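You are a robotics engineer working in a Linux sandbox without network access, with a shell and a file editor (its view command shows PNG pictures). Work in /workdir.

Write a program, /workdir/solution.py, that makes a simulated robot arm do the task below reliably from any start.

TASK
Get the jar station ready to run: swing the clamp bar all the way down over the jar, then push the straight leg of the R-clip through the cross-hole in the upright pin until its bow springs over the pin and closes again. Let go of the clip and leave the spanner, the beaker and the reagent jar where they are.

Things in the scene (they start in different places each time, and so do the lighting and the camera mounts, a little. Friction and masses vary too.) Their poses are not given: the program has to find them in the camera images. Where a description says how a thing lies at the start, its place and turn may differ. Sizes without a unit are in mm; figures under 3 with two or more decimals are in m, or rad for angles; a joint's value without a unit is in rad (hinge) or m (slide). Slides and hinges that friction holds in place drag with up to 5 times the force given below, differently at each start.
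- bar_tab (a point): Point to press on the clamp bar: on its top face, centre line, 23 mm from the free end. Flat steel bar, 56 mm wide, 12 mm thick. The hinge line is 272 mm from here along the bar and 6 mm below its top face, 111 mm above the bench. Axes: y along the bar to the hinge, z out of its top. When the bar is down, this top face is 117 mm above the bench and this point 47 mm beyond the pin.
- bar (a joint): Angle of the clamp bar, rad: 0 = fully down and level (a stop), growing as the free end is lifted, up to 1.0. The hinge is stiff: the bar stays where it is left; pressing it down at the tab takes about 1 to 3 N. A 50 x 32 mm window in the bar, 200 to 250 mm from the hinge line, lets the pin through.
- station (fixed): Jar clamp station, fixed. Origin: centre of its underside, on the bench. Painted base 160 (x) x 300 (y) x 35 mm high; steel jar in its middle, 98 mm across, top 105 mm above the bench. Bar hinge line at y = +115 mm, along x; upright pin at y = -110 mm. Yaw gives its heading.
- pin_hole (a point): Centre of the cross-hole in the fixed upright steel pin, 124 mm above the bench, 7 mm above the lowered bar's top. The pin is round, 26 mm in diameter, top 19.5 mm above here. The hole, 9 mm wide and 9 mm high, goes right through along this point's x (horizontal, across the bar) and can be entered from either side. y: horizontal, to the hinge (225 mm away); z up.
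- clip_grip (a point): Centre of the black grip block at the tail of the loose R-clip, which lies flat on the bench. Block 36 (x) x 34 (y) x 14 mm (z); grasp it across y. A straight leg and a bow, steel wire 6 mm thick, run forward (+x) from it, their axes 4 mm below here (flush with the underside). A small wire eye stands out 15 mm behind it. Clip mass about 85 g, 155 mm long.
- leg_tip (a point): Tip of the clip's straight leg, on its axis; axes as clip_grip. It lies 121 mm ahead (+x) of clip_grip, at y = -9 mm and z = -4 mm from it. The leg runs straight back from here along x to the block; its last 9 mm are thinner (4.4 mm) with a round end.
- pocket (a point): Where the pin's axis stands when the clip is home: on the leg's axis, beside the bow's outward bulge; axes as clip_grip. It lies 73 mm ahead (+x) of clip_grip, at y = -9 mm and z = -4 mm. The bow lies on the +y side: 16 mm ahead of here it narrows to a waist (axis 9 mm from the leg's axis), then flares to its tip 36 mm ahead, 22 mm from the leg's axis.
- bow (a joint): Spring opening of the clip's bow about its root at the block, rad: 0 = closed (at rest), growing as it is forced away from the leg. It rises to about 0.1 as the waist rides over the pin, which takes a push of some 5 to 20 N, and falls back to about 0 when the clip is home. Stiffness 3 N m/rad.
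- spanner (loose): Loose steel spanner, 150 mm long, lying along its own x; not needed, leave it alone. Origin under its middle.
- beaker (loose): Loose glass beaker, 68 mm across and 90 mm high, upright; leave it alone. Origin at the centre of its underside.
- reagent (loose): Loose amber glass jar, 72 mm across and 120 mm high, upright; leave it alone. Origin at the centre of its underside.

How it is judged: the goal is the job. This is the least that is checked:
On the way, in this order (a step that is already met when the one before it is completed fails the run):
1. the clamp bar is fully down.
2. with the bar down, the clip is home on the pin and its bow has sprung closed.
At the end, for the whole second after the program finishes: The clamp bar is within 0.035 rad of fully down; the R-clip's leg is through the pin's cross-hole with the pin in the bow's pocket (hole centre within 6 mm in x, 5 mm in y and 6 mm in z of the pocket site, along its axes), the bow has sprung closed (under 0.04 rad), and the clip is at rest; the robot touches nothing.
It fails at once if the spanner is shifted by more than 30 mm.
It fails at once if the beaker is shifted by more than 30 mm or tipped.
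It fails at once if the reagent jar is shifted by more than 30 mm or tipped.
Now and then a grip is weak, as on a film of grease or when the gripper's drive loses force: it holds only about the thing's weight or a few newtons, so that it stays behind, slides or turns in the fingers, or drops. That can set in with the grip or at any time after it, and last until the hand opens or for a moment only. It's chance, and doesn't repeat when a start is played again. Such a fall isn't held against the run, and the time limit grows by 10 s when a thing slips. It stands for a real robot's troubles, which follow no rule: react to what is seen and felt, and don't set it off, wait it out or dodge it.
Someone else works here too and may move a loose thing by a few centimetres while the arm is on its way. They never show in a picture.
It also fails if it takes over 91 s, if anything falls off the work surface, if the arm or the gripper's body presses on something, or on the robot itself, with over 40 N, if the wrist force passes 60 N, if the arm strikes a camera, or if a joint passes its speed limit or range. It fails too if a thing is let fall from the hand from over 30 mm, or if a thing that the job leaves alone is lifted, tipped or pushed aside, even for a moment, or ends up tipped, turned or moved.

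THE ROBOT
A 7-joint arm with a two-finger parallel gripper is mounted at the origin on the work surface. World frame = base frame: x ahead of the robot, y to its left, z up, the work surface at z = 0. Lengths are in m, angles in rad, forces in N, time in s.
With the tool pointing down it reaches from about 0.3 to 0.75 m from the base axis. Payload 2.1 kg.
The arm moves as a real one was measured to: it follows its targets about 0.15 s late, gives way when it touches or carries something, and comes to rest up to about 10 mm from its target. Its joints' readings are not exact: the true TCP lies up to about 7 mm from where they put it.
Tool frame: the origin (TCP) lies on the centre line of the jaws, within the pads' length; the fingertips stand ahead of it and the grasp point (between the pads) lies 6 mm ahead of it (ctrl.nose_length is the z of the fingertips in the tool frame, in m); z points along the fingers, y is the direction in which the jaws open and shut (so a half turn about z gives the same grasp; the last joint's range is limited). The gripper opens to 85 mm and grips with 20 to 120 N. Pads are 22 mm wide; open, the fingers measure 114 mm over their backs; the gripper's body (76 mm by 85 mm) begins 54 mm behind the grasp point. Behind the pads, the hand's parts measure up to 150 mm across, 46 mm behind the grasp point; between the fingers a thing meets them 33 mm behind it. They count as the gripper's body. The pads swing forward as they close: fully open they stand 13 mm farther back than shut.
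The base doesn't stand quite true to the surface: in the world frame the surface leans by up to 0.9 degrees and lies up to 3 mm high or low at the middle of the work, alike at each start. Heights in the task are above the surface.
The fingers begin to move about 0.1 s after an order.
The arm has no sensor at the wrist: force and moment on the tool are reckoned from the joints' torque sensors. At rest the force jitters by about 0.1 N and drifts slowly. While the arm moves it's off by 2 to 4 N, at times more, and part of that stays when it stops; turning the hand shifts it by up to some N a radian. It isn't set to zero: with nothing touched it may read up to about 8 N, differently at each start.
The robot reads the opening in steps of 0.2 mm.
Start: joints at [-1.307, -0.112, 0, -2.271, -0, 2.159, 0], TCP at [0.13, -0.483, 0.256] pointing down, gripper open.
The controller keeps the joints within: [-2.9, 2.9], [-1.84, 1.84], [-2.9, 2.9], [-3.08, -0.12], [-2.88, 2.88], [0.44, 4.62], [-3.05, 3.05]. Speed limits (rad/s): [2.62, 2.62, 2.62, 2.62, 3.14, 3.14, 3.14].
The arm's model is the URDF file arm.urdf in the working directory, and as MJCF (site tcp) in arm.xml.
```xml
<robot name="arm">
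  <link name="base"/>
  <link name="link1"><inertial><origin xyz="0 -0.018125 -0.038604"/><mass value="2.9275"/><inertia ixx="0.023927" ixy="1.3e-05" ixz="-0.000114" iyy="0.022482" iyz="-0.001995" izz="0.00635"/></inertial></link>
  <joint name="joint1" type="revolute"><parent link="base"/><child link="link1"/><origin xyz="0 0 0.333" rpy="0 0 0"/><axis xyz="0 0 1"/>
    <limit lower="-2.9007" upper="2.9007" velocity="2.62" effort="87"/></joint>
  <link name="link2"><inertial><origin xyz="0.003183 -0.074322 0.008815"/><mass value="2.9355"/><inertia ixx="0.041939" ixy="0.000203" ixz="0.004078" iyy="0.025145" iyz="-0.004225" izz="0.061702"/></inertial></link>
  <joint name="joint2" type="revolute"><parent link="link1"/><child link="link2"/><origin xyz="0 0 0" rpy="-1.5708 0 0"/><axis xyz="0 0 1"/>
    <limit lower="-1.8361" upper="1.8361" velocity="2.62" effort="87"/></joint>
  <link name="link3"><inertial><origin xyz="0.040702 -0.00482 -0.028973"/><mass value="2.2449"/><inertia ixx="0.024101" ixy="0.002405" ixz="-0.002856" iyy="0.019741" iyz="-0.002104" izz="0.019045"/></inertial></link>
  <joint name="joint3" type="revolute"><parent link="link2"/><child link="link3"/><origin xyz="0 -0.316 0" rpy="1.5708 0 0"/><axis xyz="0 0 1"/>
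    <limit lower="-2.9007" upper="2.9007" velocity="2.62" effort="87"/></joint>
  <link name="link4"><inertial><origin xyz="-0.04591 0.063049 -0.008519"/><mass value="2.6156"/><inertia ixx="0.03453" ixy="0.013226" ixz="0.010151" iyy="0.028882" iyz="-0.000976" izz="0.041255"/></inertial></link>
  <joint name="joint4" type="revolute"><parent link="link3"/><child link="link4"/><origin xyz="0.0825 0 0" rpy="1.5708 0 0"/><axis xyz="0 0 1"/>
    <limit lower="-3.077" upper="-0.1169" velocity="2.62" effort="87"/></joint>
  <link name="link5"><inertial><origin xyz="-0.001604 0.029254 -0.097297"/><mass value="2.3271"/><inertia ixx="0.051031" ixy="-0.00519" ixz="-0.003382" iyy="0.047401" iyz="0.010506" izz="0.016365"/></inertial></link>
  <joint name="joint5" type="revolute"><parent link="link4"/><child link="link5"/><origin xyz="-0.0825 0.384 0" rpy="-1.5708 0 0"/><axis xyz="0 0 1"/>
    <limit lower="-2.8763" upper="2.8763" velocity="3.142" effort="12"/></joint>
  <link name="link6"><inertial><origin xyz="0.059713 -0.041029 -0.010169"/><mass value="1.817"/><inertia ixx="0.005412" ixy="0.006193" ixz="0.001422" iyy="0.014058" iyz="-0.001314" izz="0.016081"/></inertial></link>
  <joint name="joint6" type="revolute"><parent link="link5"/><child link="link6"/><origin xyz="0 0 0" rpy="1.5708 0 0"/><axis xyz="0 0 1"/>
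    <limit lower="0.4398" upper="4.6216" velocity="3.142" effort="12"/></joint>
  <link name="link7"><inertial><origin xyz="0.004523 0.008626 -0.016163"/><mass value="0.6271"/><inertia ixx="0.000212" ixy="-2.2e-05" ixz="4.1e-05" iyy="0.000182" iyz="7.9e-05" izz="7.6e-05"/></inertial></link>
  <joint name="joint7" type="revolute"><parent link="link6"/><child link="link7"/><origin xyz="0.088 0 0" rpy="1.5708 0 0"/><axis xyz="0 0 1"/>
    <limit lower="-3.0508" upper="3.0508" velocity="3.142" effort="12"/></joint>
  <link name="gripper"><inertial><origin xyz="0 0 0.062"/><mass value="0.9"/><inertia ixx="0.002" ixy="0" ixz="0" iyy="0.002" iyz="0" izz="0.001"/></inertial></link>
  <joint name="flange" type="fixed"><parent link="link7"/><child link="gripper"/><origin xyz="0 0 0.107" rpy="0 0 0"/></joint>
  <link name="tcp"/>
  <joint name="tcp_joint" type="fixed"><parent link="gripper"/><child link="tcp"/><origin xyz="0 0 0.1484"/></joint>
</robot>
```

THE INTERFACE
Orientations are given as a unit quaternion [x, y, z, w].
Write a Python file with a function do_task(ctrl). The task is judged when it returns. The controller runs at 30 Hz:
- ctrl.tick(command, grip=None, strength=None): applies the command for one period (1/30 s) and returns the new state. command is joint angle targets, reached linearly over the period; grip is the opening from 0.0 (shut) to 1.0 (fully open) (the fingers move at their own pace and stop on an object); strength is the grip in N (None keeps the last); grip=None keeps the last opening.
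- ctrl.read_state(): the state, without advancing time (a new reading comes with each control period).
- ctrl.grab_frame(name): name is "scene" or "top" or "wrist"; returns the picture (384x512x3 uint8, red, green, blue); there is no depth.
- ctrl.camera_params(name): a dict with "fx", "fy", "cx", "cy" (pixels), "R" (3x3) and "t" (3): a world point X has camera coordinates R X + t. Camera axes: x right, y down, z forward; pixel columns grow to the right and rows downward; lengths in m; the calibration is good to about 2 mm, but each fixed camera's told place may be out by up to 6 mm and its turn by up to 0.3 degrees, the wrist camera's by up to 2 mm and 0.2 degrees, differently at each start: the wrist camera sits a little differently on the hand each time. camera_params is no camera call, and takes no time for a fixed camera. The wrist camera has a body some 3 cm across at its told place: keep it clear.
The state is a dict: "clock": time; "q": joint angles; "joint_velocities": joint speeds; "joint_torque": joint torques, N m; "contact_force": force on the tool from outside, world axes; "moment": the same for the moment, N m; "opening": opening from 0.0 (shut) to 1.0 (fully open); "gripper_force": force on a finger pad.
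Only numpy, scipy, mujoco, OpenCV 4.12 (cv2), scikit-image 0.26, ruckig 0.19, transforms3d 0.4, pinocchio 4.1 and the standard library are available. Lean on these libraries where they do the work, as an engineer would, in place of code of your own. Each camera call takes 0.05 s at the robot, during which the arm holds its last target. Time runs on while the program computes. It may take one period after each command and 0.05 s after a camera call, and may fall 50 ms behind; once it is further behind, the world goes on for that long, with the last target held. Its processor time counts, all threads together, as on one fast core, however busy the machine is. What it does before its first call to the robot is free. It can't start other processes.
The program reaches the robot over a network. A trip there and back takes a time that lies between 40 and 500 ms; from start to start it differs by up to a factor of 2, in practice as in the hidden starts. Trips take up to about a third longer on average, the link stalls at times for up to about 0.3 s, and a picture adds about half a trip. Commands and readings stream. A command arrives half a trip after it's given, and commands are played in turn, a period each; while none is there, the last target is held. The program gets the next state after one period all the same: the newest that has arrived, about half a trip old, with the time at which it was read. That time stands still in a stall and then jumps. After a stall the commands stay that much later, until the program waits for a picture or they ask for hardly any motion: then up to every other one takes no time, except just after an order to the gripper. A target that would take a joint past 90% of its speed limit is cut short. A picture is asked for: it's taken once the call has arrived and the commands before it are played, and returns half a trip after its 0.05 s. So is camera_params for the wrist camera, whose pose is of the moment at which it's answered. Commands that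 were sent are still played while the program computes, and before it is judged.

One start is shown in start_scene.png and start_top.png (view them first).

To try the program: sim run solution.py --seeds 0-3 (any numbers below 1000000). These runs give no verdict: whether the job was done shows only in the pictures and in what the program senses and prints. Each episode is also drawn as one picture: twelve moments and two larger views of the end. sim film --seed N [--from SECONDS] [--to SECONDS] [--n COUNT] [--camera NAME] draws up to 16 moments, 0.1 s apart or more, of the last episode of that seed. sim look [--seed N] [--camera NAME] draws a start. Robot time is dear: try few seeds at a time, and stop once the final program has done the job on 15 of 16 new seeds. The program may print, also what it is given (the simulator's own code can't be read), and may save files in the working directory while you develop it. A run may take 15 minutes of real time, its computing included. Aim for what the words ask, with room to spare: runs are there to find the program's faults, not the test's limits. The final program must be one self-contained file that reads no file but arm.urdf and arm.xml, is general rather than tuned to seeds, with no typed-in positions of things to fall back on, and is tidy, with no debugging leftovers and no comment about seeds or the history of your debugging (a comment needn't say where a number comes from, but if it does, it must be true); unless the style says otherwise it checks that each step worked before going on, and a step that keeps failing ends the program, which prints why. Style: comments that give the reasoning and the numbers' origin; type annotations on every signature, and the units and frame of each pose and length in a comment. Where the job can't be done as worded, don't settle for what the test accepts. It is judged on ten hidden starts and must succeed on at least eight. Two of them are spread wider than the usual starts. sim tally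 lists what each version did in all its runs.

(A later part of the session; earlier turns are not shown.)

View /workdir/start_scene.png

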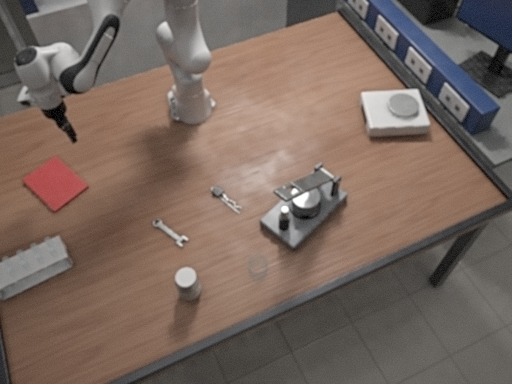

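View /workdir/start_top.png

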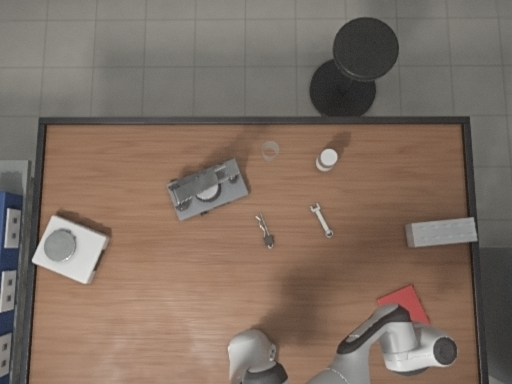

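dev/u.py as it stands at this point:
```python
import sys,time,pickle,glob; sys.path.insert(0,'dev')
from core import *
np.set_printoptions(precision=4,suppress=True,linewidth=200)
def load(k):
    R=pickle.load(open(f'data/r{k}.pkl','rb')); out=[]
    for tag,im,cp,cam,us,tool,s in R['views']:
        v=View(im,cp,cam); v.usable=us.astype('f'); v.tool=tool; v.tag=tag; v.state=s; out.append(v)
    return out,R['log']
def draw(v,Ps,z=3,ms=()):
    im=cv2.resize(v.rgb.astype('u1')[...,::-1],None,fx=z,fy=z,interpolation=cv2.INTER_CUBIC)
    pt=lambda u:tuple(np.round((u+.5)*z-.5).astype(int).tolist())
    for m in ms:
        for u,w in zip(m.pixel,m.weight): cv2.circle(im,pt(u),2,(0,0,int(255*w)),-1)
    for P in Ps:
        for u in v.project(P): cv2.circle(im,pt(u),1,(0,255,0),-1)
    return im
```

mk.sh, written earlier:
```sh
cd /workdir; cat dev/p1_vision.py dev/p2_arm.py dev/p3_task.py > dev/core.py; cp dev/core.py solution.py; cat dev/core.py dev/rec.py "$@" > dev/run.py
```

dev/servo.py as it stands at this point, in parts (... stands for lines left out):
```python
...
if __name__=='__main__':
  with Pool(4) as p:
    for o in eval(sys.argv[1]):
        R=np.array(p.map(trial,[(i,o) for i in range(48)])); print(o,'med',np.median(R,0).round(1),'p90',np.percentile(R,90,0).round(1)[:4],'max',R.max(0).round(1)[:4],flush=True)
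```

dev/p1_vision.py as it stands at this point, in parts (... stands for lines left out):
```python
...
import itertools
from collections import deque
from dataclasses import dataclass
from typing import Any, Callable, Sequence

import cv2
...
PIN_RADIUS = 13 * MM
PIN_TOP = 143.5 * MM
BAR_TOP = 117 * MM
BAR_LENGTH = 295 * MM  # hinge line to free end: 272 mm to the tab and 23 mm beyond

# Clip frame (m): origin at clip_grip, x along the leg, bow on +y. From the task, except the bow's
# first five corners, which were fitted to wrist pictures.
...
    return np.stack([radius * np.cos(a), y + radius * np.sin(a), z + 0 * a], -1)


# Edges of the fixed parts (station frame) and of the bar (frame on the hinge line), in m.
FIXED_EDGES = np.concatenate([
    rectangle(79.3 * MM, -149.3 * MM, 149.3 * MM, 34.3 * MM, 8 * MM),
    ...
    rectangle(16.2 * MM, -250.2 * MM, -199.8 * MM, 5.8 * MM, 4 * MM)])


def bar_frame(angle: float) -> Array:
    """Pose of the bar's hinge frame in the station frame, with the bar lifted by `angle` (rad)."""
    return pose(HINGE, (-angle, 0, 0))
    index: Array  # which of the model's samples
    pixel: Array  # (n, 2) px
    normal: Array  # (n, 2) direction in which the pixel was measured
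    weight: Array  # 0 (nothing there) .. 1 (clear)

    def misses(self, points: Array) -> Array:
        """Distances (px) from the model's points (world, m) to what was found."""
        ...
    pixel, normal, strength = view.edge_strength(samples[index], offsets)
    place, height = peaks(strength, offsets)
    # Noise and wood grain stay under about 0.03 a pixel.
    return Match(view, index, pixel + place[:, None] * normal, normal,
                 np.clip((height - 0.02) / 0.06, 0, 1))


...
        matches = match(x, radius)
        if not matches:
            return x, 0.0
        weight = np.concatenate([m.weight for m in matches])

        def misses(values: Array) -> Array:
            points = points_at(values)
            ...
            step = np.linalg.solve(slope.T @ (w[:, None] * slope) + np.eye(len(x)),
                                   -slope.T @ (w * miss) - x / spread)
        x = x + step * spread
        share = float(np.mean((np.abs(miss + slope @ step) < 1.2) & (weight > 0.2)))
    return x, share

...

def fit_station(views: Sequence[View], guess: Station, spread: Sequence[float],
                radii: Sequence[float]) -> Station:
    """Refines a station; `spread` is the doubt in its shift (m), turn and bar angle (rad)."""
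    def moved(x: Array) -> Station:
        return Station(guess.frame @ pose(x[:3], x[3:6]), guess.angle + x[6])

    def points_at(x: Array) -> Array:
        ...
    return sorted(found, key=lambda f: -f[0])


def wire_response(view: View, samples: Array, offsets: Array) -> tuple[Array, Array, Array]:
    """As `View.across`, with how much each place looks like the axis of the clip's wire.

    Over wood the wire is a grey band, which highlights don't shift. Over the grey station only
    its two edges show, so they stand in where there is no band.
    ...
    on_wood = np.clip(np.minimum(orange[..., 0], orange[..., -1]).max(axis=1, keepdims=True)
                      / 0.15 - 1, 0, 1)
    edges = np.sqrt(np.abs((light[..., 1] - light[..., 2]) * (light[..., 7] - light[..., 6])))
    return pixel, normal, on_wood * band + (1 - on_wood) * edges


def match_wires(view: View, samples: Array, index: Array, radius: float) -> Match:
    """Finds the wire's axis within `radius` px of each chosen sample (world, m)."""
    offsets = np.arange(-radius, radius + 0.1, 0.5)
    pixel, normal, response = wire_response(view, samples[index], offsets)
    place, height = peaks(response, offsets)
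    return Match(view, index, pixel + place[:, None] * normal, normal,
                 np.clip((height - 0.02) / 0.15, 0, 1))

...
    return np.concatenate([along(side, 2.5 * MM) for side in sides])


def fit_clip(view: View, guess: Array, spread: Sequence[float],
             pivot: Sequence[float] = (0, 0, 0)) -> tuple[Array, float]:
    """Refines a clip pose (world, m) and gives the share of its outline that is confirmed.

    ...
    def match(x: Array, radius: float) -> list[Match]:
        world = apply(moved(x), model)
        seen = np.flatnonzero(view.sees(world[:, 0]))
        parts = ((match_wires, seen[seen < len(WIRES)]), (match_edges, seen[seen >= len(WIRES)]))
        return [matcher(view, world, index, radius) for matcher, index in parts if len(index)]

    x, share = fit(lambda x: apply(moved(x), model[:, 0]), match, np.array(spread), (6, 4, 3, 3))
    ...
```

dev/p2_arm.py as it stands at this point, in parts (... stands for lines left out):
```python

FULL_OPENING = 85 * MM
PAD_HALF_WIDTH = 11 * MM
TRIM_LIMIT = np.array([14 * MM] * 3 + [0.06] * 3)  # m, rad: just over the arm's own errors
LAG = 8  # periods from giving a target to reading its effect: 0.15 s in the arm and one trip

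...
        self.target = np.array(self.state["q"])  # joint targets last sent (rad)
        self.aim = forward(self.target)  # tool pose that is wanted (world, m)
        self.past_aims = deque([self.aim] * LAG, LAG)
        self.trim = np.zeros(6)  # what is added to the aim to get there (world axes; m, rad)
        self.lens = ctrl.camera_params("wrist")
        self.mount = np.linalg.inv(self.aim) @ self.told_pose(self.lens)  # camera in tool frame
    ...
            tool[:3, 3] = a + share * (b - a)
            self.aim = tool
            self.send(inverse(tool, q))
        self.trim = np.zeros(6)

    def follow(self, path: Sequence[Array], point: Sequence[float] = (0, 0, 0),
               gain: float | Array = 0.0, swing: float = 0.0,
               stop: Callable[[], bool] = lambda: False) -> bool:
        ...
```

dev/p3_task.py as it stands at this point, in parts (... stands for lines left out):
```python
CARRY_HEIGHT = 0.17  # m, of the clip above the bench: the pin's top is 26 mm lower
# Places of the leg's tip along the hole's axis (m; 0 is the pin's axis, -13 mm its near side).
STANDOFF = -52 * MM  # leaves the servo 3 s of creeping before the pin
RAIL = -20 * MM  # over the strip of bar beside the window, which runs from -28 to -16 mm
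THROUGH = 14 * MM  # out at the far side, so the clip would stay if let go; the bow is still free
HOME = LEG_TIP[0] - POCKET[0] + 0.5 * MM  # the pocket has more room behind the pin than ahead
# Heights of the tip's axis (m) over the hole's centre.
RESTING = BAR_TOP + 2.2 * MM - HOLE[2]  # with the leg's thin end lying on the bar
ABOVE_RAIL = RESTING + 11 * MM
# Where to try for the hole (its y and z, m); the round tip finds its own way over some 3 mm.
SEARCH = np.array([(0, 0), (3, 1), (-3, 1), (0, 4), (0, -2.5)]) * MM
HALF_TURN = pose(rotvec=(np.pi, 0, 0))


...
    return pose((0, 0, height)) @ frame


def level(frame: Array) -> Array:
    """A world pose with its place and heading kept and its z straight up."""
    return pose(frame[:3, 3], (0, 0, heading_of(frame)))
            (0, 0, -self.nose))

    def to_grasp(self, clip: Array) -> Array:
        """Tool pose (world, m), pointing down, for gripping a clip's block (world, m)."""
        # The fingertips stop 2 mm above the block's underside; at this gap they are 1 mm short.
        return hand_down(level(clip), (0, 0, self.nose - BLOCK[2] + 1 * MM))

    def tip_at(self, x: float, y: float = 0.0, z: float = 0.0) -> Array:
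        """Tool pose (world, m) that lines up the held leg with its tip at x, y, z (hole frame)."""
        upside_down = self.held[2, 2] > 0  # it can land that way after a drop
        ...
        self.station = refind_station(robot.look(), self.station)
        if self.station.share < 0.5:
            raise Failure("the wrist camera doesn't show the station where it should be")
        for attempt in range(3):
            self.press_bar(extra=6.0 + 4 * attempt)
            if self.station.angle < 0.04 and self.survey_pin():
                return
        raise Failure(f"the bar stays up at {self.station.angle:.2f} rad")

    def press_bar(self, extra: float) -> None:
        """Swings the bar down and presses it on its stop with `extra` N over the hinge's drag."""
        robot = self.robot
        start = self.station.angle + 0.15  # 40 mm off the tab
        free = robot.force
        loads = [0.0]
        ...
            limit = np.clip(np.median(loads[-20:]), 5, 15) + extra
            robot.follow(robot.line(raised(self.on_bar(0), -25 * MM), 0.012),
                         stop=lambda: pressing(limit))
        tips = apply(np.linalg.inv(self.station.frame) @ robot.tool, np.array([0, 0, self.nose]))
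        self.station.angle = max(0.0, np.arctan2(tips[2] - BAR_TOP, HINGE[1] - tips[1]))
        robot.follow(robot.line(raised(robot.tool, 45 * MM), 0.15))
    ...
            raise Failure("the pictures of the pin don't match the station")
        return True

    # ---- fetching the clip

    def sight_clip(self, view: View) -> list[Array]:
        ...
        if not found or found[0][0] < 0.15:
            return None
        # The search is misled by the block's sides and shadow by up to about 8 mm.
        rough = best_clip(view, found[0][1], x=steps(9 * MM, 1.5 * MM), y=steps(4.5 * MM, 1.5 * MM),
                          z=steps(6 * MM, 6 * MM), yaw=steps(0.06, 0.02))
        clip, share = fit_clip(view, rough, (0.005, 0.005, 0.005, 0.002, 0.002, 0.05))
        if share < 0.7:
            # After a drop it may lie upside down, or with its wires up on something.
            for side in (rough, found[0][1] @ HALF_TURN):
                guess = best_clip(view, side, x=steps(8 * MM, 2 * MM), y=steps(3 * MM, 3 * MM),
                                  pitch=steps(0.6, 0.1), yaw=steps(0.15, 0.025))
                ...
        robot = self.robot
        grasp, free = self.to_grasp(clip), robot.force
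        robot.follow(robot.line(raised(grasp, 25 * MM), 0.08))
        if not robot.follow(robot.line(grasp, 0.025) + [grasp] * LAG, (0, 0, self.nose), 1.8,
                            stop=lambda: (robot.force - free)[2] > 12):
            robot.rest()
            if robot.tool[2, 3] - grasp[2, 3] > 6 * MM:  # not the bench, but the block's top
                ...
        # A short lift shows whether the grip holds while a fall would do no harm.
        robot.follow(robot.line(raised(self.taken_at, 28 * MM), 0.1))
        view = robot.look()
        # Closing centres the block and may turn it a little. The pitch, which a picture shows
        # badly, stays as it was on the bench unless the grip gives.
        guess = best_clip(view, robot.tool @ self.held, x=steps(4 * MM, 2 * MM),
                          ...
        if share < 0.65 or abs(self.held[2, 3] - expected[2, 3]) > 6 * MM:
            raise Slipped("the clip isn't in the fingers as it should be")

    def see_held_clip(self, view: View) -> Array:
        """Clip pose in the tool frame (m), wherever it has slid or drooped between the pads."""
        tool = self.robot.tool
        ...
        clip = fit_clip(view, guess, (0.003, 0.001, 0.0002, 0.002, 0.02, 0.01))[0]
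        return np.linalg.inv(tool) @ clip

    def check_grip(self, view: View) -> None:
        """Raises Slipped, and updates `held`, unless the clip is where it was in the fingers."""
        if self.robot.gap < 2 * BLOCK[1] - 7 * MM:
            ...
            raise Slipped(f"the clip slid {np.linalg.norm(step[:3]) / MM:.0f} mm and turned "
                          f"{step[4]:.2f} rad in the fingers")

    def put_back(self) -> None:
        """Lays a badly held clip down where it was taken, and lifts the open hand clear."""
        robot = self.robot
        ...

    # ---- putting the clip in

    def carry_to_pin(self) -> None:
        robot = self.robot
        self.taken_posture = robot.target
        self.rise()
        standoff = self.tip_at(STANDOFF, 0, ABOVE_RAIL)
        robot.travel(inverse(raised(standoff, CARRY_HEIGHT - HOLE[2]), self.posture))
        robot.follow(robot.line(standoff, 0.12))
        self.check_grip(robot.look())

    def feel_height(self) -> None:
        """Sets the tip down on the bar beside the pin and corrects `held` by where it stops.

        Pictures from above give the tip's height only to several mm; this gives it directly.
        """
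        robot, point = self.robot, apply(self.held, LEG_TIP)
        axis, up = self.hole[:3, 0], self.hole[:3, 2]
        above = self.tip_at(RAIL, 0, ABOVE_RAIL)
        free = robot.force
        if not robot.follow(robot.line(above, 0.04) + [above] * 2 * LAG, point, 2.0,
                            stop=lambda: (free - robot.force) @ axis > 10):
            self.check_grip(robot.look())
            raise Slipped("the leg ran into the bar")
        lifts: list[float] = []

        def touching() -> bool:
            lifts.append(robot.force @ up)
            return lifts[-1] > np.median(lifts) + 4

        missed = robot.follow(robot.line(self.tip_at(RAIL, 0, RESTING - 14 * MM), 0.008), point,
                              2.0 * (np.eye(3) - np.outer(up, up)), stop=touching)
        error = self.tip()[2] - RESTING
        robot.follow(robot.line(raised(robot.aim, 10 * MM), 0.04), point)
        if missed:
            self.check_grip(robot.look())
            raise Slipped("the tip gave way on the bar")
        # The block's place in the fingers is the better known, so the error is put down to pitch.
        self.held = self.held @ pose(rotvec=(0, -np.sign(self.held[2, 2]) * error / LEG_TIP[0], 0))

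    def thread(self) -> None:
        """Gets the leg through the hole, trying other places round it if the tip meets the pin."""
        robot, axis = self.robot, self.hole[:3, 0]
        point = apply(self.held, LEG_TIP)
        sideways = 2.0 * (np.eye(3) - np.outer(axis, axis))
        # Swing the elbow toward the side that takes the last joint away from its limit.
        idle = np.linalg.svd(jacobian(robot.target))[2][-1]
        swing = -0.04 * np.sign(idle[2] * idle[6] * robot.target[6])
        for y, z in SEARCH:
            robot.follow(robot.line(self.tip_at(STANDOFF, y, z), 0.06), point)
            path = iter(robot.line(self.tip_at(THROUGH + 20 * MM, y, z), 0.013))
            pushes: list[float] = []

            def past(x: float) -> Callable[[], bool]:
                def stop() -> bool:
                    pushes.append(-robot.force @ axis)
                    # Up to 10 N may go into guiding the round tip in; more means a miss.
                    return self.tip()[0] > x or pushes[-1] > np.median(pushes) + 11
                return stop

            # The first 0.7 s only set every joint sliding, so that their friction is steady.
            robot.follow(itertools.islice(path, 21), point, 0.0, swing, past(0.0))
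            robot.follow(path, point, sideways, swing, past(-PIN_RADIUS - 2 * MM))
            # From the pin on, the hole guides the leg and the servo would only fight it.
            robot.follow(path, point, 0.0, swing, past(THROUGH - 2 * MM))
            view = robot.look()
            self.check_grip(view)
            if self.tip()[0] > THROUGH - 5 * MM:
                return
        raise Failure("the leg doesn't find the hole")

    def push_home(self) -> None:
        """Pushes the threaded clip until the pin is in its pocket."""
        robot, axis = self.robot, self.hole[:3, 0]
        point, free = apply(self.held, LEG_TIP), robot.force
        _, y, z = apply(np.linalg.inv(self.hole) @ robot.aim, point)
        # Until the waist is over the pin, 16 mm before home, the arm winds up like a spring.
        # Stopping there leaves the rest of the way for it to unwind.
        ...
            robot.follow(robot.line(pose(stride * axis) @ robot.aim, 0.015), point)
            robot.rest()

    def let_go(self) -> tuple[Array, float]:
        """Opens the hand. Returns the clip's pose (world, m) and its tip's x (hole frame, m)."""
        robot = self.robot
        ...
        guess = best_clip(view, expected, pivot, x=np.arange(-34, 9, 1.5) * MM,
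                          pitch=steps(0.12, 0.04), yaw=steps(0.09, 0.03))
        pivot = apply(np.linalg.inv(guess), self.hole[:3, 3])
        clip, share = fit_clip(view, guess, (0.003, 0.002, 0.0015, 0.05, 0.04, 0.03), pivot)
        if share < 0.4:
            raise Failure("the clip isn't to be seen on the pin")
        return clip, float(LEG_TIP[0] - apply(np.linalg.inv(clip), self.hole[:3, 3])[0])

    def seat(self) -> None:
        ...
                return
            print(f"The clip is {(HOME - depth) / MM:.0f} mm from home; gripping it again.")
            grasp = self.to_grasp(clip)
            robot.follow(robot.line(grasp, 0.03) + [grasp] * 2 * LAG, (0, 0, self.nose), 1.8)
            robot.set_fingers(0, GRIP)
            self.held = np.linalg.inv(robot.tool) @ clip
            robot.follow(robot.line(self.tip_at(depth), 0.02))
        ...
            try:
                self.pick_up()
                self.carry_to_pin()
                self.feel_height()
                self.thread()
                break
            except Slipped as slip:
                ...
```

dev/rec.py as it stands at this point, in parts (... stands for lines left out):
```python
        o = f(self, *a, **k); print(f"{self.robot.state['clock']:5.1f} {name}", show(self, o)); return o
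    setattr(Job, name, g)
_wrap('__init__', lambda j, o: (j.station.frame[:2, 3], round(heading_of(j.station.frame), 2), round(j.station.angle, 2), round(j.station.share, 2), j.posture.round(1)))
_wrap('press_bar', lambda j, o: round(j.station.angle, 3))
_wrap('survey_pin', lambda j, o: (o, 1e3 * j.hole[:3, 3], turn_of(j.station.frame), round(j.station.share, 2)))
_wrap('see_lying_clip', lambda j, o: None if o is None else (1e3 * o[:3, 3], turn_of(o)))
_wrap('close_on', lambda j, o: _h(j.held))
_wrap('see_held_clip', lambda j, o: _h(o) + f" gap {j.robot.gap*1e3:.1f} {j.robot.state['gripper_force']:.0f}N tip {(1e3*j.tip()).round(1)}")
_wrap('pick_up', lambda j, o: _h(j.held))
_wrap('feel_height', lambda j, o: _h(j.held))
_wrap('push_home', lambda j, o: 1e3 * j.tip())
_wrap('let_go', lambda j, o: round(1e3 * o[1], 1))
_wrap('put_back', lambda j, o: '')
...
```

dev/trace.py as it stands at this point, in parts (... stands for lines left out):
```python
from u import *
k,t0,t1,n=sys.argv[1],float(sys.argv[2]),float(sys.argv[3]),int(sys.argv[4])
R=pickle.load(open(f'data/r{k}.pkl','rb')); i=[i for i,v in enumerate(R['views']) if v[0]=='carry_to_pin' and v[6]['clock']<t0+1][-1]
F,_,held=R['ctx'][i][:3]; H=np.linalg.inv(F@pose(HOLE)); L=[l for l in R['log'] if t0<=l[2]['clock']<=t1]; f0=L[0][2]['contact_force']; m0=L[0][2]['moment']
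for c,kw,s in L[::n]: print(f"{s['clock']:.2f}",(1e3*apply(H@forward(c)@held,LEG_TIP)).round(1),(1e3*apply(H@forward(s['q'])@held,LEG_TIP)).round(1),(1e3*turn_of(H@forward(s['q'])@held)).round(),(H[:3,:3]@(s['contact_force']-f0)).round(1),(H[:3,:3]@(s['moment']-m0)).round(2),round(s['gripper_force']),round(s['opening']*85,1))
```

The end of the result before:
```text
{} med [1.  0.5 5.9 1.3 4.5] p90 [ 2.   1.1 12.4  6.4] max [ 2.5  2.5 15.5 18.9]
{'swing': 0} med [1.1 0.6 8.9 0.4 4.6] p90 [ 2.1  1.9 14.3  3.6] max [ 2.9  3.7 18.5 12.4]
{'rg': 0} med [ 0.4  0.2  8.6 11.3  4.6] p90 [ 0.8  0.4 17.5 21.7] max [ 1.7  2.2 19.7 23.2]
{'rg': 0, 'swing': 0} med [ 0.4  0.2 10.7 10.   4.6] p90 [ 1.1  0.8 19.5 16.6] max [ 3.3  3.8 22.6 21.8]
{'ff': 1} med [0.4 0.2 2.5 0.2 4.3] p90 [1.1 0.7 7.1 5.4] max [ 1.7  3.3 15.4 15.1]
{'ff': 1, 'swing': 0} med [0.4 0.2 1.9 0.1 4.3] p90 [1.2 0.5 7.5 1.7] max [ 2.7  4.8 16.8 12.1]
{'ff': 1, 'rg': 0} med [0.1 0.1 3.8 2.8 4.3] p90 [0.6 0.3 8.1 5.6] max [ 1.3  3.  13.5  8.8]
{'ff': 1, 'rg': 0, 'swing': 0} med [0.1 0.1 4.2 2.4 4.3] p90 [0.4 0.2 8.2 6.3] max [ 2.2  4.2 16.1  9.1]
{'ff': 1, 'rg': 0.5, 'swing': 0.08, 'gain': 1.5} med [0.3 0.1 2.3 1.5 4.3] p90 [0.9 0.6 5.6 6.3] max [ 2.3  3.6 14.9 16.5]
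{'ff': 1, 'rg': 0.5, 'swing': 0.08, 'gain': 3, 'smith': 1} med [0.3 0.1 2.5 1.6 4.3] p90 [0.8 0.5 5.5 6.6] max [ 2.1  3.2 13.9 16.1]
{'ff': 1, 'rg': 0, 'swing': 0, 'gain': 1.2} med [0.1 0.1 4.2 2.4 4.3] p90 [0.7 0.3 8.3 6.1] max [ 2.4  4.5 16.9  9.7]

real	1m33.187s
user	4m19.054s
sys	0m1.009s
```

```bash
cd /workdir; export OMP_NUM_THREADS=1; sed -i 's/,flush=True)/,np.argsort(-R[:,:2].max(1))[:3],flush=True)/' dev/servo.py; python dev/servo.py "[dict(rg=0),dict(rg=0,swing=.08),dict(rg=0,swing=.12),dict(rg=0,swing=.08,gain=1.4),dict(rg=0,swing=.08,gain=2.6),dict(rg=0,swing=.08,skip=30),dict(rg=0,swing=.08,skip=8),dict(rg=0,swing=.08,x0=-.046),dict(rg=0,swing=.08,v=.018)]"; python - <<'E'
import sys; sys.path.insert(0,'/workdir/dev')
from u import *
for seed in range(48):
    g=np.random.default_rng(seed);H=pose((g.uniform(.5,.7),g.uniform(-.05,.25),.128),(0,0,g.uniform(-.5,.5))); held=np.linalg.inv(pose((0,0,.019),(0,np.pi,0)))
    at=lambda x,z=0:H@pose((x,0,z))@pose(-LEG_TIP)@np.linalg.inv(held)
    qh=best_posture(at(.018),np.array([-1.3,0,0,-2.2,0,2.1,0])); q=inverse(at(-.056),qh)
    if np.minimum(q-LOWER,UPPER-q).min()<.2 or abs(q[1])<.15: print(seed,H[:2,3],q.round(2))
E
```

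```text
{'rg': 0} med [ 0.4  0.2  8.6 11.3  4.6] p90 [ 0.8  0.4 17.5 21.7] max [ 1.7  2.2 19.7 23.2] [45  3 16]
{'rg': 0, 'swing': 0.08} med [ 0.4  0.2  8.  10.8  4.5] p90 [ 1.   0.5 16.9 20. ] max [ 1.7  2.4 19.  24.9] [45  6 36]
{'rg': 0, 'swing': 0.12} med [0.4 0.2 8.3 9.4 4.5] p90 [ 1.   1.  16.5 19.4] max [ 2.   2.5 22.5 24.7] [ 6 38 13]
{'rg': 0, 'swing': 0.08, 'gain': 1.4} med [ 0.5  0.2  8.  10.8  4.5] p90 [ 1.1  0.5 16.9 20. ] max [ 1.8  2.8 19.  24.9] [45  6 36]
{'rg': 0, 'swing': 0.08, 'gain': 2.6} med [ 0.4  0.2  8.3 10.8  4.5] p90 [ 1.   0.5 16.9 20. ] max [ 1.7  1.9 19.  24.9] [45  6  3]
{'rg': 0, 'swing': 0.08, 'skip': 30} med [ 0.4  0.2  8.  10.8  4.5] p90 [ 1.   0.5 16.9 20. ] max [ 1.7  2.5 19.  24.9] [45  6 36]
{'rg': 0, 'swing': 0.08, 'skip': 8} med [ 0.4  0.2  8.1 10.8  4.5] p90 [ 1.1  0.5 17.1 20. ] max [ 1.7  2.4 19.  24.9] [45  6  3]
{'rg': 0, 'swing': 0.08, 'x0': -0.046} med [ 0.3  0.2  8.  11.2  3.8] p90 [ 1.   0.5 16.6 21.4] max [ 1.9  3.  19.1 23.8] [45 36  6]
{'rg': 0, 'swing': 0.08, 'v': 0.018} med [ 0.4  0.3  9.  12.1  3.4] p90 [ 1.   0.6 18.  21.5] max [ 2.1  2.8 20.1 23.5] [45 36  3]
0 [0.6274 0.0309] [ 0.21  0.02  0.04 -2.42 -0.    2.44 -2.44]
1 [0.6024 0.2351] [ 0.57  0.14  0.04 -2.26 -0.01  2.4  -2.17]
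3 [0.5171 0.021 ] [-0.62 -0.46  0.62 -2.85  0.41  2.42  2.48]
5 [0.661  0.1924] [-0.29  0.15  0.68 -2.3  -0.14  2.41 -2.67]
8 [0.5654 0.2462] [ 0.59  0.02  0.04 -2.42 -0.    2.44 -2.33]
10 [0.6912 0.0123] [ 0.61  0.14 -0.68 -2.3   0.13  2.41  2.65]
12 [0.5502 0.234 ] [ 0.61  0.02  0.05 -2.43 -0.    2.44 -2.17]
15 [0.6385 0.1947] [ 0.44  0.1   0.03 -2.31 -0.    2.42 -2.52]
16 [0.6134 0.0792] [ 0.29  0.    0.04 -2.44 -0.    2.45 -2.4 ]
18 [0.5799 0.1652] [ 0.44 -0.05  0.04 -2.51  0.    2.46 -2.45]
19 [0.5841 0.2278] [ 0.55  0.05  0.04 -2.39 -0.    2.43 -2.32]
20 [0.556  0.0883] [ 0.34 -0.14  0.05 -2.62  0.01  2.48 -2.38]
23 [0.6388 0.1424] [ 0.39  0.11  0.03 -2.3  -0.01  2.41 -2.34]
25 [ 0.5321 -0.0499] [ 0.6  -0.4  -0.64 -2.8  -0.36  2.44 -2.57]
26 [0.5983 0.0203] [ 0.19 -0.07  0.04 -2.53  0.    2.46 -2.48]
27 [0.6395 0.0441] [ 0.21  0.03  0.03 -2.4  -0.    2.44 -2.52]
29 [0.51   0.1019] [ 0.87 -0.45 -0.63 -2.84 -0.4   2.43 -2.56]
34 [0.5008 0.2117] [ 0.61 -0.15  0.06 -2.62  0.02  2.48 -2.22]
37 [0.6408 0.1485] [ 0.41  0.15  0.03 -2.25 -0.01  2.4  -2.26]
39 [0.6003 0.1118] [ 0.36 -0.01  0.04 -2.46  0.    2.45 -2.38]
43 [ 0.6305 -0.0369] [ 0.08  0.    0.03 -2.44 -0.    2.45 -2.55]
44 [0.5245 0.0274] [-2.15  0.56  2.21 -2.81 -0.64  2.34 -2.44]
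47 [0.6484 0.1761] [-0.3   0.1   0.69 -2.35 -0.1   2.42 -2.65]
```

```bash
cd /workdir; python - <<'E'
def cut(a,b,new):
    global s
    i=s.index(a); j=s.index(b,i); s=s[:i]+new+s[j:]
def rep(a,b):
    global s
    assert a in s,a; s=s.replace(a,b)
s=open('dev/p1_vision.py').read()
cut('# Edges of the fixed parts','def bar_frame','''# Edges of the fixed parts (station frame) and of the bar (frame on the hinge line), in m. They are
# bevelled, and so show up to 1.4 mm off the task's sizes; the figures were fitted to pictures.
FIXED_EDGES = np.concatenate([
    rectangle(78.5 * MM, -150 * MM, 150 * MM, 34.3 * MM, 8 * MM),
    circle(HOLE[1], PIN_TOP - 0.4 * MM, 11.8 * MM, 32)])
BAR_EDGES = np.concatenate([
    along(np.array([(-26.9, -250, 5.8), (-26.9, -294.8, 5.8), (26.9, -294.8, 5.8),
                    (26.9, -250, 5.8)]) * MM, 5 * MM),
    rectangle(16.2 * MM, -250.8 * MM, -199 * MM, 5.8 * MM, 4 * MM),
    *(along(np.array([(side * x, y0, 5.8), (side * x, y1, 5.8)]) * MM, 5 * MM)
      for side in (-1, 1) for x, y0, y1 in ((26.6, -25, -200), (27.5, -200, -250)))])


''')
rep("BAR_LENGTH = 295 * MM  # hinge line to free end: 272 mm to the tab and 23 mm beyond\n","")
rep('''the doubt in its shift (m), turn and bar angle (rad)."""
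    def moved(x: Array) -> Station:
        return Station(guess.frame @ pose(x[:3], x[3:6]), guess.angle + x[6])''','''the doubt in the hole's place (m), turn and bar (rad)."""
    def moved(x: Array) -> Station:
        return Station(guess.frame @ pose(HOLE + x[:3], x[3:6]) @ pose(-HOLE), guess.angle + x[6])''')
rep('''    return Match(view, index, pixel + place[:, None] * normal, normal,
                 np.clip((height - 0.02) / 0.15, 0, 1))''','''    return Match(view, index, pixel + place[:, None] * normal, normal,
                 np.clip((height - 0.02) / 0.15, 0, 1), np.maximum(on_wood, grey_trust))''')
rep('''    pixel, normal, response = wire_response(view, samples[index], offsets)''','''    pixel, normal, response, on_wood = wire_response(view, samples[index], offsets)''')
rep('''def match_wires(view: View, samples: Array, index: Array, radius: float) -> Match:
    """Finds the wire's axis within `radius` px of each chosen sample (world, m)."""''','''def match_wires(view: View, samples: Array, index: Array, radius: float,
                grey_trust: float) -> Match:
    """Finds the wire's axis within `radius` px of each chosen sample (world, m).

    Against grey, highlights pull it aside by a pixel or two; such places count `grey_trust`.
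    """''')
rep("return pixel, normal, on_wood * band + (1 - on_wood) * edges","return pixel, normal, on_wood * band + (1 - on_wood) * edges, on_wood[:, 0]")
rep('''def wire_response(view: View, samples: Array, offsets: Array) -> tuple[Array, Array, Array]:
    """As `View.across`, with how much each place looks like the axis of the clip's wire.
''','''def wire_response(view: View, samples: Array, offsets: Array) -> tuple[Array, Array, Array, Array]:
    """As `View.across`, with how much each place looks like a wire's axis; and if it is over wood.
''')
rep("    weight: Array  # 0 (nothing there) .. 1 (clear)\n","    clarity: Array  # 0 (nothing there) .. 1 (clear)\n    trust: Array | float = 1.0  # how much the place that was found counts, 0 .. 1\n")
rep("        weight = np.concatenate([m.weight for m in matches])\n","        clarity = np.concatenate([m.clarity for m in matches])\n        weight = np.concatenate([m.clarity * m.trust for m in matches])\n")
rep("& (weight > 0.2)","& (clarity > 0.2)")
rep('''def fit_clip(view: View, guess: Array, spread: Sequence[float],
             pivot: Sequence[float] = (0, 0, 0)) -> tuple[Array, float]:''','''def fit_clip(view: View, guess: Array, spread: Sequence[float], pivot: Sequence[float] = (0, 0, 0),
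             grey_trust: float = 0.01) -> tuple[Array, float]:''')
rep('''        parts = ((match_wires, seen[seen < len(WIRES)]), (match_edges, seen[seen >= len(WIRES)]))
        return [matcher(view, world, index, radius) for matcher, index in parts if len(index)]''','''        wires, block = seen[seen < len(WIRES)], seen[seen >= len(WIRES)]
        if not len(wires) or not len(block):
            return []
        return [match_wires(view, world, wires, radius, grey_trust),
                match_edges(view, world, block, radius)]''')
open('dev/p1_vision.py','w').write(s)

s=open('dev/p2_arm.py').read()
cut('    def follow','    def line','''    def follow(self, path: Iterable[Array], stop: Callable[[], bool] = lambda: False,
               point: Sequence[float] = (0, 0, 0), gain: float | Array = 0.0,
               drift: float | Array = 0.0) -> bool:
        """Follows tool poses (world, m), one a period. Returns False if `stop` cut it short.

        `gain` (1/s; a number, or a 3 x 3 matrix in world axes) integrates away the error in the
        place of `point` (tool frame, m). The hand's turn, off by up to 0.03 rad, is left alone:
        correcting it too makes the wrist stick and slip, which throws the point about.
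        `drift` (rad/s for each joint) moves the elbow meanwhile.
        """
        for aim in path:
            error = apply(self.past_aims[0], np.array(point)) - apply(self.tool, np.array(point))
            self.trim += PERIOD * np.dot(gain, np.clip(error, -5 * MM, 5 * MM))
            self.trim = np.clip(self.trim, -TRIM_LIMIT, TRIM_LIMIT)
            self.aim = aim
            self.send(inverse(pose(self.trim) @ aim, self.target + drift * PERIOD))
            if stop():
                return False
        return True

''')
rep("self.trim = np.zeros(6)  # what is added to the aim to get there (world axes; m, rad)","self.trim = np.zeros(3)  # what is added to the aim to get there (world axes, m)")
rep("self.trim = np.zeros(6)","self.trim = np.zeros(3)")
rep("TRIM_LIMIT = np.array([14 * MM] * 3 + [0.06] * 3)  # m, rad: just over the arm's own errors","TRIM_LIMIT = 14 * MM  # a little over the 10 mm by which the arm may miss its target")
open('dev/p2_arm.py','w').write(s)
s=open('dev/p1_vision.py').read(); rep("Callable, Sequence","Callable, Iterable, Sequence"); open('dev/p1_vision.py','w').write(s)

s=open('dev/p3_task.py').read()
cut('RAIL = -20','THROUGH =','')
cut("# Heights of the tip's",'# Where to try','')
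rep("[(0, 0), (3, 1), (-3, 1), (0, 4), (0, -2.5)]","[(0, 0), (0, 3.5), (0, -3), (3, 0.5), (-3, 0.5), (0, 7)]")
cut('def level(','class Job','')
rep("hand_down(level(clip),","hand_down(self.level(clip),")
rep("pointing down, for","square to the bench, for")
rep('    def tip_at','''    def level(self, frame: Array) -> Array:
        """A world pose turned parallel to the bench, whose lean the station shares."""
        heading = heading_of(np.linalg.inv(self.station.frame) @ frame)
        level = self.station.frame @ pose(rotvec=(0, 0, heading))
        level[:3, 3] = frame[:3, 3]
        return level

    def tip_at''')
cut("        for attempt in range(3):\n            self.press","    def press_bar",'''        for attempt in range(3):
            touched = self.press_bar(extra=6.0 + 4 * attempt)
            _, y, z = apply(np.linalg.inv(self.station.frame), touched)
            self.station.angle = max(0.0, np.arctan2(z - BAR_TOP, HINGE[1] - y))
            # The station's height is still some 3 mm in doubt, so a picture has the last word.
            if self.station.angle < 0.04 and self.survey_pin(touched):
                return
        raise Failure(f"the bar stays up at {self.station.angle:.2f} rad")

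''')
rep('''    def press_bar(self, extra: float) -> None:
        """Swings the bar down and presses it on its stop with `extra` N over the hinge's drag."""''','''    def press_bar(self, extra: float) -> Array:
        """Swings the bar down and presses it on its stop with `extra` N over the hinge's drag.

        Returns where the fingertips stopped (world, m).
        """''')
cut("        tips = apply(np.linalg.inv(self.station.frame) @ robot.tool","    # ---- fetching",'''        touched = apply(robot.tool, np.array([0, 0, self.nose]))
        robot.follow(robot.line(raised(robot.tool, 45 * MM), 0.15))
        return touched

    def survey_pin(self, touched: Array) -> bool:
        """Measures the station from where the clip will be put in. True if the bar is down.

        `touched` is a point on the pressed bar (world, m).
        """
        robot = self.robot
        robot.travel(inverse(self.over_pin(-10 * MM, 45 * MM), self.posture), 0.3)
        views = [robot.look()]
        down = slide_station(views[0], Station(self.station.frame, 0.0), station_edges(0), 12 * MM)
        seen = fit_station(views, down, (0.005, 0.005, 0.005, 0.002, 0.002, 0.01, 0.01),
                           (8, 6, 4, 3, 2))
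        if seen.angle > 0.025:
            self.station.angle = seen.angle
            return False
        robot.travel(inverse(self.over_pin(), self.posture), 0.2)
        views.append(robot.look())
        # From above, height shows only in the parts' size; the fingertips have felt it.
        height = apply(np.linalg.inv(seen.frame), touched)[2] - BAR_TOP
        print('   vis', 1e3 * apply(seen.frame, HOLE), round(seen.angle, 3), 'touch-vis', round(1e3 * height, 1))
        self.station = fit_station(views, Station(raised(seen.frame, height), 0.0),
                                   (0.005, 0.005, 1e-5, 3e-4, 3e-4, 0.01, 1e-5), (6, 4, 3, 2.5, 2.5))
        if self.station.share < 0.45:
            raise Failure("the pictures of the pin don't match the station")
        return True

''')
rep("rough = best_clip(view, found[0][1], x=","flat = self.level(found[0][1])\n        rough = best_clip(view, flat, x=")
rep("(rough, found[0][1] @ HALF_TURN)","(rough, flat @ HALF_TURN)")
rep('''[grasp] * LAG, (0, 0, self.nose), 1.8,
                            stop=lambda: (robot.force - free)[2] > 12):''','''[grasp] * LAG,
                            lambda: (robot.force - free)[2] > 12, (0, 0, self.nose), 1.8):''')
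cut("        # Closing centres the block","    def see_held_clip",'''        # Closing centres the block and may turn it a little. Its pitch and height in the fingers
        # stay as they were on the bench, unless the grip gives.
        guess = best_clip(view, robot.tool @ self.held, x=steps(4 * MM, 2 * MM),
                          y=steps(6 * MM, 1.5 * MM), yaw=steps(0.075, 0.015))
        clip, share = fit_clip(view, guess, (0.005, 0.003, 0.003, 0.002, 0.0005, 0.02))
        seen = np.linalg.inv(robot.tool) @ clip
        # With the pitch held fixed, a droop shows as a drop of half that of the tip.
        if share < 0.65 or abs(seen[2, 3] - self.held[2, 3]) > 2.5 * MM:
            self.held = self.see_held_clip(view)
            raise Slipped("the clip didn't come up with the hand as it lay")
        self.held = seen
        self.check_grip(view, FINE)
        if robot.state["gripper_force"] < GRIP / 2:
            raise Slipped("the grip has lost its force")

''')
cut("    def check_grip","    def put_back",'''    def check_grip(self, view: View, turn_limit: float) -> None:
        """Raises Slipped, and updates `held`, if the clip has slid or pitched (rad) in the grip."""
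        if self.robot.gap < 2 * BLOCK[1] - 7 * MM:
            raise Slipped("the clip has left the fingers")
        seen = self.see_held_clip(view)
        step = difference(seen, self.held)
        if np.linalg.norm(step[:3]) > 3 * MM or abs(step[4]) > turn_limit:
            self.held = seen
            raise Slipped(f"the clip slid {np.linalg.norm(step[:3]) / MM:.0f} mm and turned "
                          f"{step[4]:.2f} rad in the fingers")

''')
rep("HALF_TURN =","""# Pitch (rad) that counts as a slip: about twice the scatter of the fit when the clip is seen
# against the bench, and against the station.
FINE, COARSE = 0.04, 0.15
HALF_TURN =""")
cut("    def carry_to_pin","    def let_go",'''    def carry_to_pin(self) -> None:
        robot = self.robot
        self.taken_posture = robot.target
        self.rise()
        standoff = raised(self.tip_at(STANDOFF), CARRY_HEIGHT - HOLE[2])
        robot.travel(inverse(standoff, self.posture))

    def thread(self) -> None:
        """Gets the leg through the hole, trying other places round it if the tip meets the pin."""
        robot = self.robot
        for y, z in SEARCH:
            robot.follow(robot.line(self.tip_at(STANDOFF, y, z), 0.1))
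            self.check_grip(robot.look(), FINE)
            self.creep_in(y, z)
            # A weak grip lets the hand go on while the clip stays behind.
            self.check_grip(robot.look(), COARSE)
            depth, aside, _ = self.tip()
            if depth > THROUGH - 5 * MM and abs(aside) < 6 * MM:
                return
            print(f"The tip missed the hole {depth / MM:.0f} mm along; trying beside that.")
            robot.follow(robot.line(pose(-15 * MM * self.hole[:3, 0]) @ robot.aim, 0.05))
        raise Failure("the leg doesn't find the hole")

    def creep_in(self, y: float, z: float) -> None:
        """Advances the tip along the line at y, z (hole frame, m) until it is through or stuck."""
        robot, axis = self.robot, self.hole[:3, 0]
        point = apply(self.held, LEG_TIP)
        # Joints that keep sliding one way don't stick, and so answer to small corrections. The
        # advance sees to some; swinging the elbow, away from the last joint's limit, to the rest.
        idle = np.linalg.svd(jacobian(robot.target))[2][-1]
        drift = -0.045 * idle * np.sign(idle[6] * robot.target[6])
        path = iter(robot.line(self.tip_at(THROUGH + 20 * MM, y, z), 0.013))
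        pushes: list[float] = []

        def stuck() -> bool:
            """True at more push than guiding the round tip in takes, or if it slides off aside."""
            pushes.append(-robot.force @ axis)
            depth, aside, _ = self.tip()
            return pushes[-1] > np.median(pushes) + 9 or (depth > -PIN_RADIUS and abs(aside) > 7 * MM)

        def past(x: float) -> Callable[[], bool]:
            return lambda: stuck() or self.tip()[0] > x

        # The first 0.7 s only take up the joints' friction.
        robot.follow(itertools.islice(path, 21), stuck, drift=drift)
        sideways = 2.2 * (np.eye(3) - np.outer(axis, axis))
        robot.follow(path, past(-PIN_RADIUS - 2 * MM), point, sideways, drift)
        # From the pin on, the hole guides the leg and the servo would only fight it.
        robot.follow(path, past(THROUGH - 3 * MM), drift=drift)

    def push_home(self) -> None:
        """Pushes the threaded clip until the pin is in its pocket."""
        robot, axis, free = self.robot, self.hole[:3, 0], self.robot.force

        def onward(distance: float) -> list[Array]:
            return robot.line(pose(distance * axis) @ robot.aim, 0.015)

        # Until the waist is over the pin, 16 mm before home, the arm winds up like a spring.
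        # Stopping there leaves the rest of the way for it to unwind.
        if self.tip()[0] < HOME - 16 * MM:
            robot.follow(onward(HOME + 15 * MM - self.tip()[0]),
                         lambda: self.tip()[0] > HOME - 16 * MM or (free - robot.force) @ axis > 30)
            robot.rest()
        if self.tip()[0] < HOME - 18 * MM:
            raise Failure("the bow doesn't spring over the pin")
        # The pocket's rear slope is too gentle to feel, so the last mm go by the joint readings.
        for _ in range(6):
            short = HOME - self.tip()[0]
            if abs(short) < 1.5 * MM:
                return
            robot.follow(onward(0.9 * short + np.sign(short) * 0.5 * MM))
            robot.rest()

''')
rep("(0.003, 0.002, 0.0015, 0.05, 0.04, 0.03), pivot)","(0.003, 0.002, 0.0015, 0.05, 0.04, 0.03), pivot, 1.0)")
rep('''        if share < 0.4:
            raise Failure("the clip isn't to be seen on the pin")
        return clip, float(LEG_TIP[0] - apply(np.linalg.inv(clip), self.hole[:3, 3])[0])''','''        depth, aside, _ = LEG_TIP - apply(np.linalg.inv(clip), self.hole[:3, 3])
        if share < 0.4 or abs(aside) > 5 * MM:
            raise Failure("the picture doesn't show the leg in the pin's hole")
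        return clip, float(depth)''')
rep("[grasp] * 2 * LAG, (0, 0, self.nose), 1.8)","[grasp] * 2 * LAG,\n                         point=(0, 0, self.nose), gain=1.8)")
rep("                self.feel_height()\n","")
open('dev/p3_task.py','w').write(s)
s=open('dev/rec.py').read()
rep("_wrap('feel_height', lambda j, o: _h(j.held))\n",""); rep("round(j.station.angle, 3))","1e3 * o)")
rep("if v[0]","if v[0]") if 0 else 0
open('dev/rec.py','w').write(s)
E
sed -i "s/v\[0\]=='carry_to_pin'/v[0] in('carry_to_pin','thread')/" dev/trace.py; sed -i 's/m\.weight/m.clarity/' dev/u.py dev/t9.py
cat > dev/wig.py <<'E'
_th = Job.thread
def _t(j):
    _th(j); r = j.robot; a0 = r.aim; H = np.linalg.inv(j.hole); out = {}
    mid = pose(-(j.tip()[0] - 3 * MM) * j.hole[:3, 0]) @ a0; r.follow(r.line(mid, .03))
    for ax, amp in ((2, 11), (1, 9)):
        L = []
        def rec(): L.append(np.r_[1e3 * j.tip(), H[:3, :3] @ r.force, H[:3, :3] @ r.state['moment']]); return False
        for sg in (1, -1, 0):
            r.follow(r.line(pose(j.hole[:3, ax] * amp * sg * MM) @ mid, .02) , rec); r.follow([r.aim] * 9, rec)
        L = np.array(L); out[ax] = L; i, k = L[:, ax].argmax(), L[:, ax].argmin()
        print('   SWEEP', 'xyz'[ax], 'range', L[k, ax].round(1), L[i, ax].round(1), 'mid', ((L[k, ax] + L[i, ax]) / 2).round(1), 'F', L[[k, i], 3 + ax].round(1) - L[0, 3 + ax].round(1), 'M', (L[[k, i], 9 - ax] - L[0, 9 - ax]).round(2))
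    _REC['wig'] = out; r.follow(r.line(a0, .03)); r.rest()
Job.thread = _t
E
sh dev/mk.sh dev/wig.py
cat > dev/t7.py <<'E'
from u import *
class RB:
    def look(s): return s.v
j=Job.__new__(Job); j.robot=RB(); j.nose=.025
for k in sys.argv[1:]:
    V,_=load(k); print(k)
    for v in V:
        j.robot.v=v; j.robot.tool=v.tool; t=time.time()
        if v.tag in('pick_up','lifted'):
            v.usable[265:295]=v.usable[260]
            g=best_clip(v,v.tool@np.linalg.inv(pose((0,0,.02),(0,np.pi,0))),x=steps(.004,.002),y=steps(.006,.0015),yaw=steps(.075,.015))
            j.held=np.linalg.inv(v.tool)@fit_clip(v,g,(0.005,0.003,0.003,0.002,0.0005,0.02))[0]; print('held',1e3*j.held[:3,3],1e3*apply(j.held,LEG_TIP))
        if v.tag in('pick_up','lifted','high','standoff','entered','home','carry_to_pin','thread'):
            v.usable[265:295]=v.usable[260]; h=j.see_held_clip(v); print(' ',v.tag,(1e3*difference(h,j.held)).round(1),round(time.time()-t,2))
E
python dev/t7.py old0 old0b old1 old3
```

```text
old0
held [-1.5006 -1.1924 18.5317] [-122.6104   -8.5692   22.5314]
  pick_up [ 0.   0.1  0.  -0.1 -3.5  0.3] 0.26
  carry_to_pin [  0.5   0.    0.1  -0.5 -41.1  -3.6] 0.17
  thread [ 0.4  0.1  0.  -0.1 -6.3 -0.1] 0.15
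  thread [ 0.4  0.1  0.  -0.1 -6.5  0.3] 0.15
  thread [  0.5   0.2   0.   -0.7 -51.5  -0.5] 0.16
  thread [ 0.5  0.1  0.  -0.1 -6.1 -0.1] 0.16
  thread [  0.6   0.4   0.1  -1.2 -96.7  -2.5] 0.17
held [-1.2438 -1.1034 18.5857] [-122.4453   -6.778    22.5854]
  pick_up [ 0.   0.   0.  -0.2 -4.9 -0.6] 0.25
  carry_to_pin [  0.5   0.    0.1  -1.1 -40.8  -3. ] 0.17
  thread [ 0.5  0.   0.  -0.1 -5.2 -0.1] 0.15
old0b
held [-0.9664 -1.2578 19.4533] [-122.169    -6.9065   23.453 ]
  pick_up [ 0.   0.   0.  -0.1 -2.4 -0.2] 0.29
  carry_to_pin [  0.3   0.1   0.   -1.1 -39.9  -0.8] 0.2
  thread [  0.4   0.2   0.   -1.4 -51.8   1.5] 0.22
old1
held [-0.6589  0.1366 23.2791] [-121.8132   -6.4685   27.2802]
  pick_up [-0.1  0.   0.   0.3 15.2  3. ] 0.35
  carry_to_pin [ 0.2  0.1 -0.   0.3 11.9  4.9] 0.17
  thread [ 0.  -0.3 -0.   0.  -0.2  3.5] 0.16
  thread [  0.2   0.   -0.   -0.9 -45.5   1.8] 0.16
  thread [ 0.2 -0.2 -0.   0.1  1.6  1.9] 0.16
old3
held [-2.0467 -0.8494 18.4082] [-123.3065   -5.0997   22.4086]
  lifted [-0.   0.  -0.   0.1  3.2  0.7] 0.34
  high [-0.1  0.  -0.  -0.  -0.9  0.9] 0.18
  standoff [-0.4 -0.   0.   1.3 31.4  2.5] 0.22
  entered [-0.3 -0.   0.   2.  47.8  2.2] 0.19
  home [-0.3  0.   0.   2.  49.1  1. ] 0.13
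```

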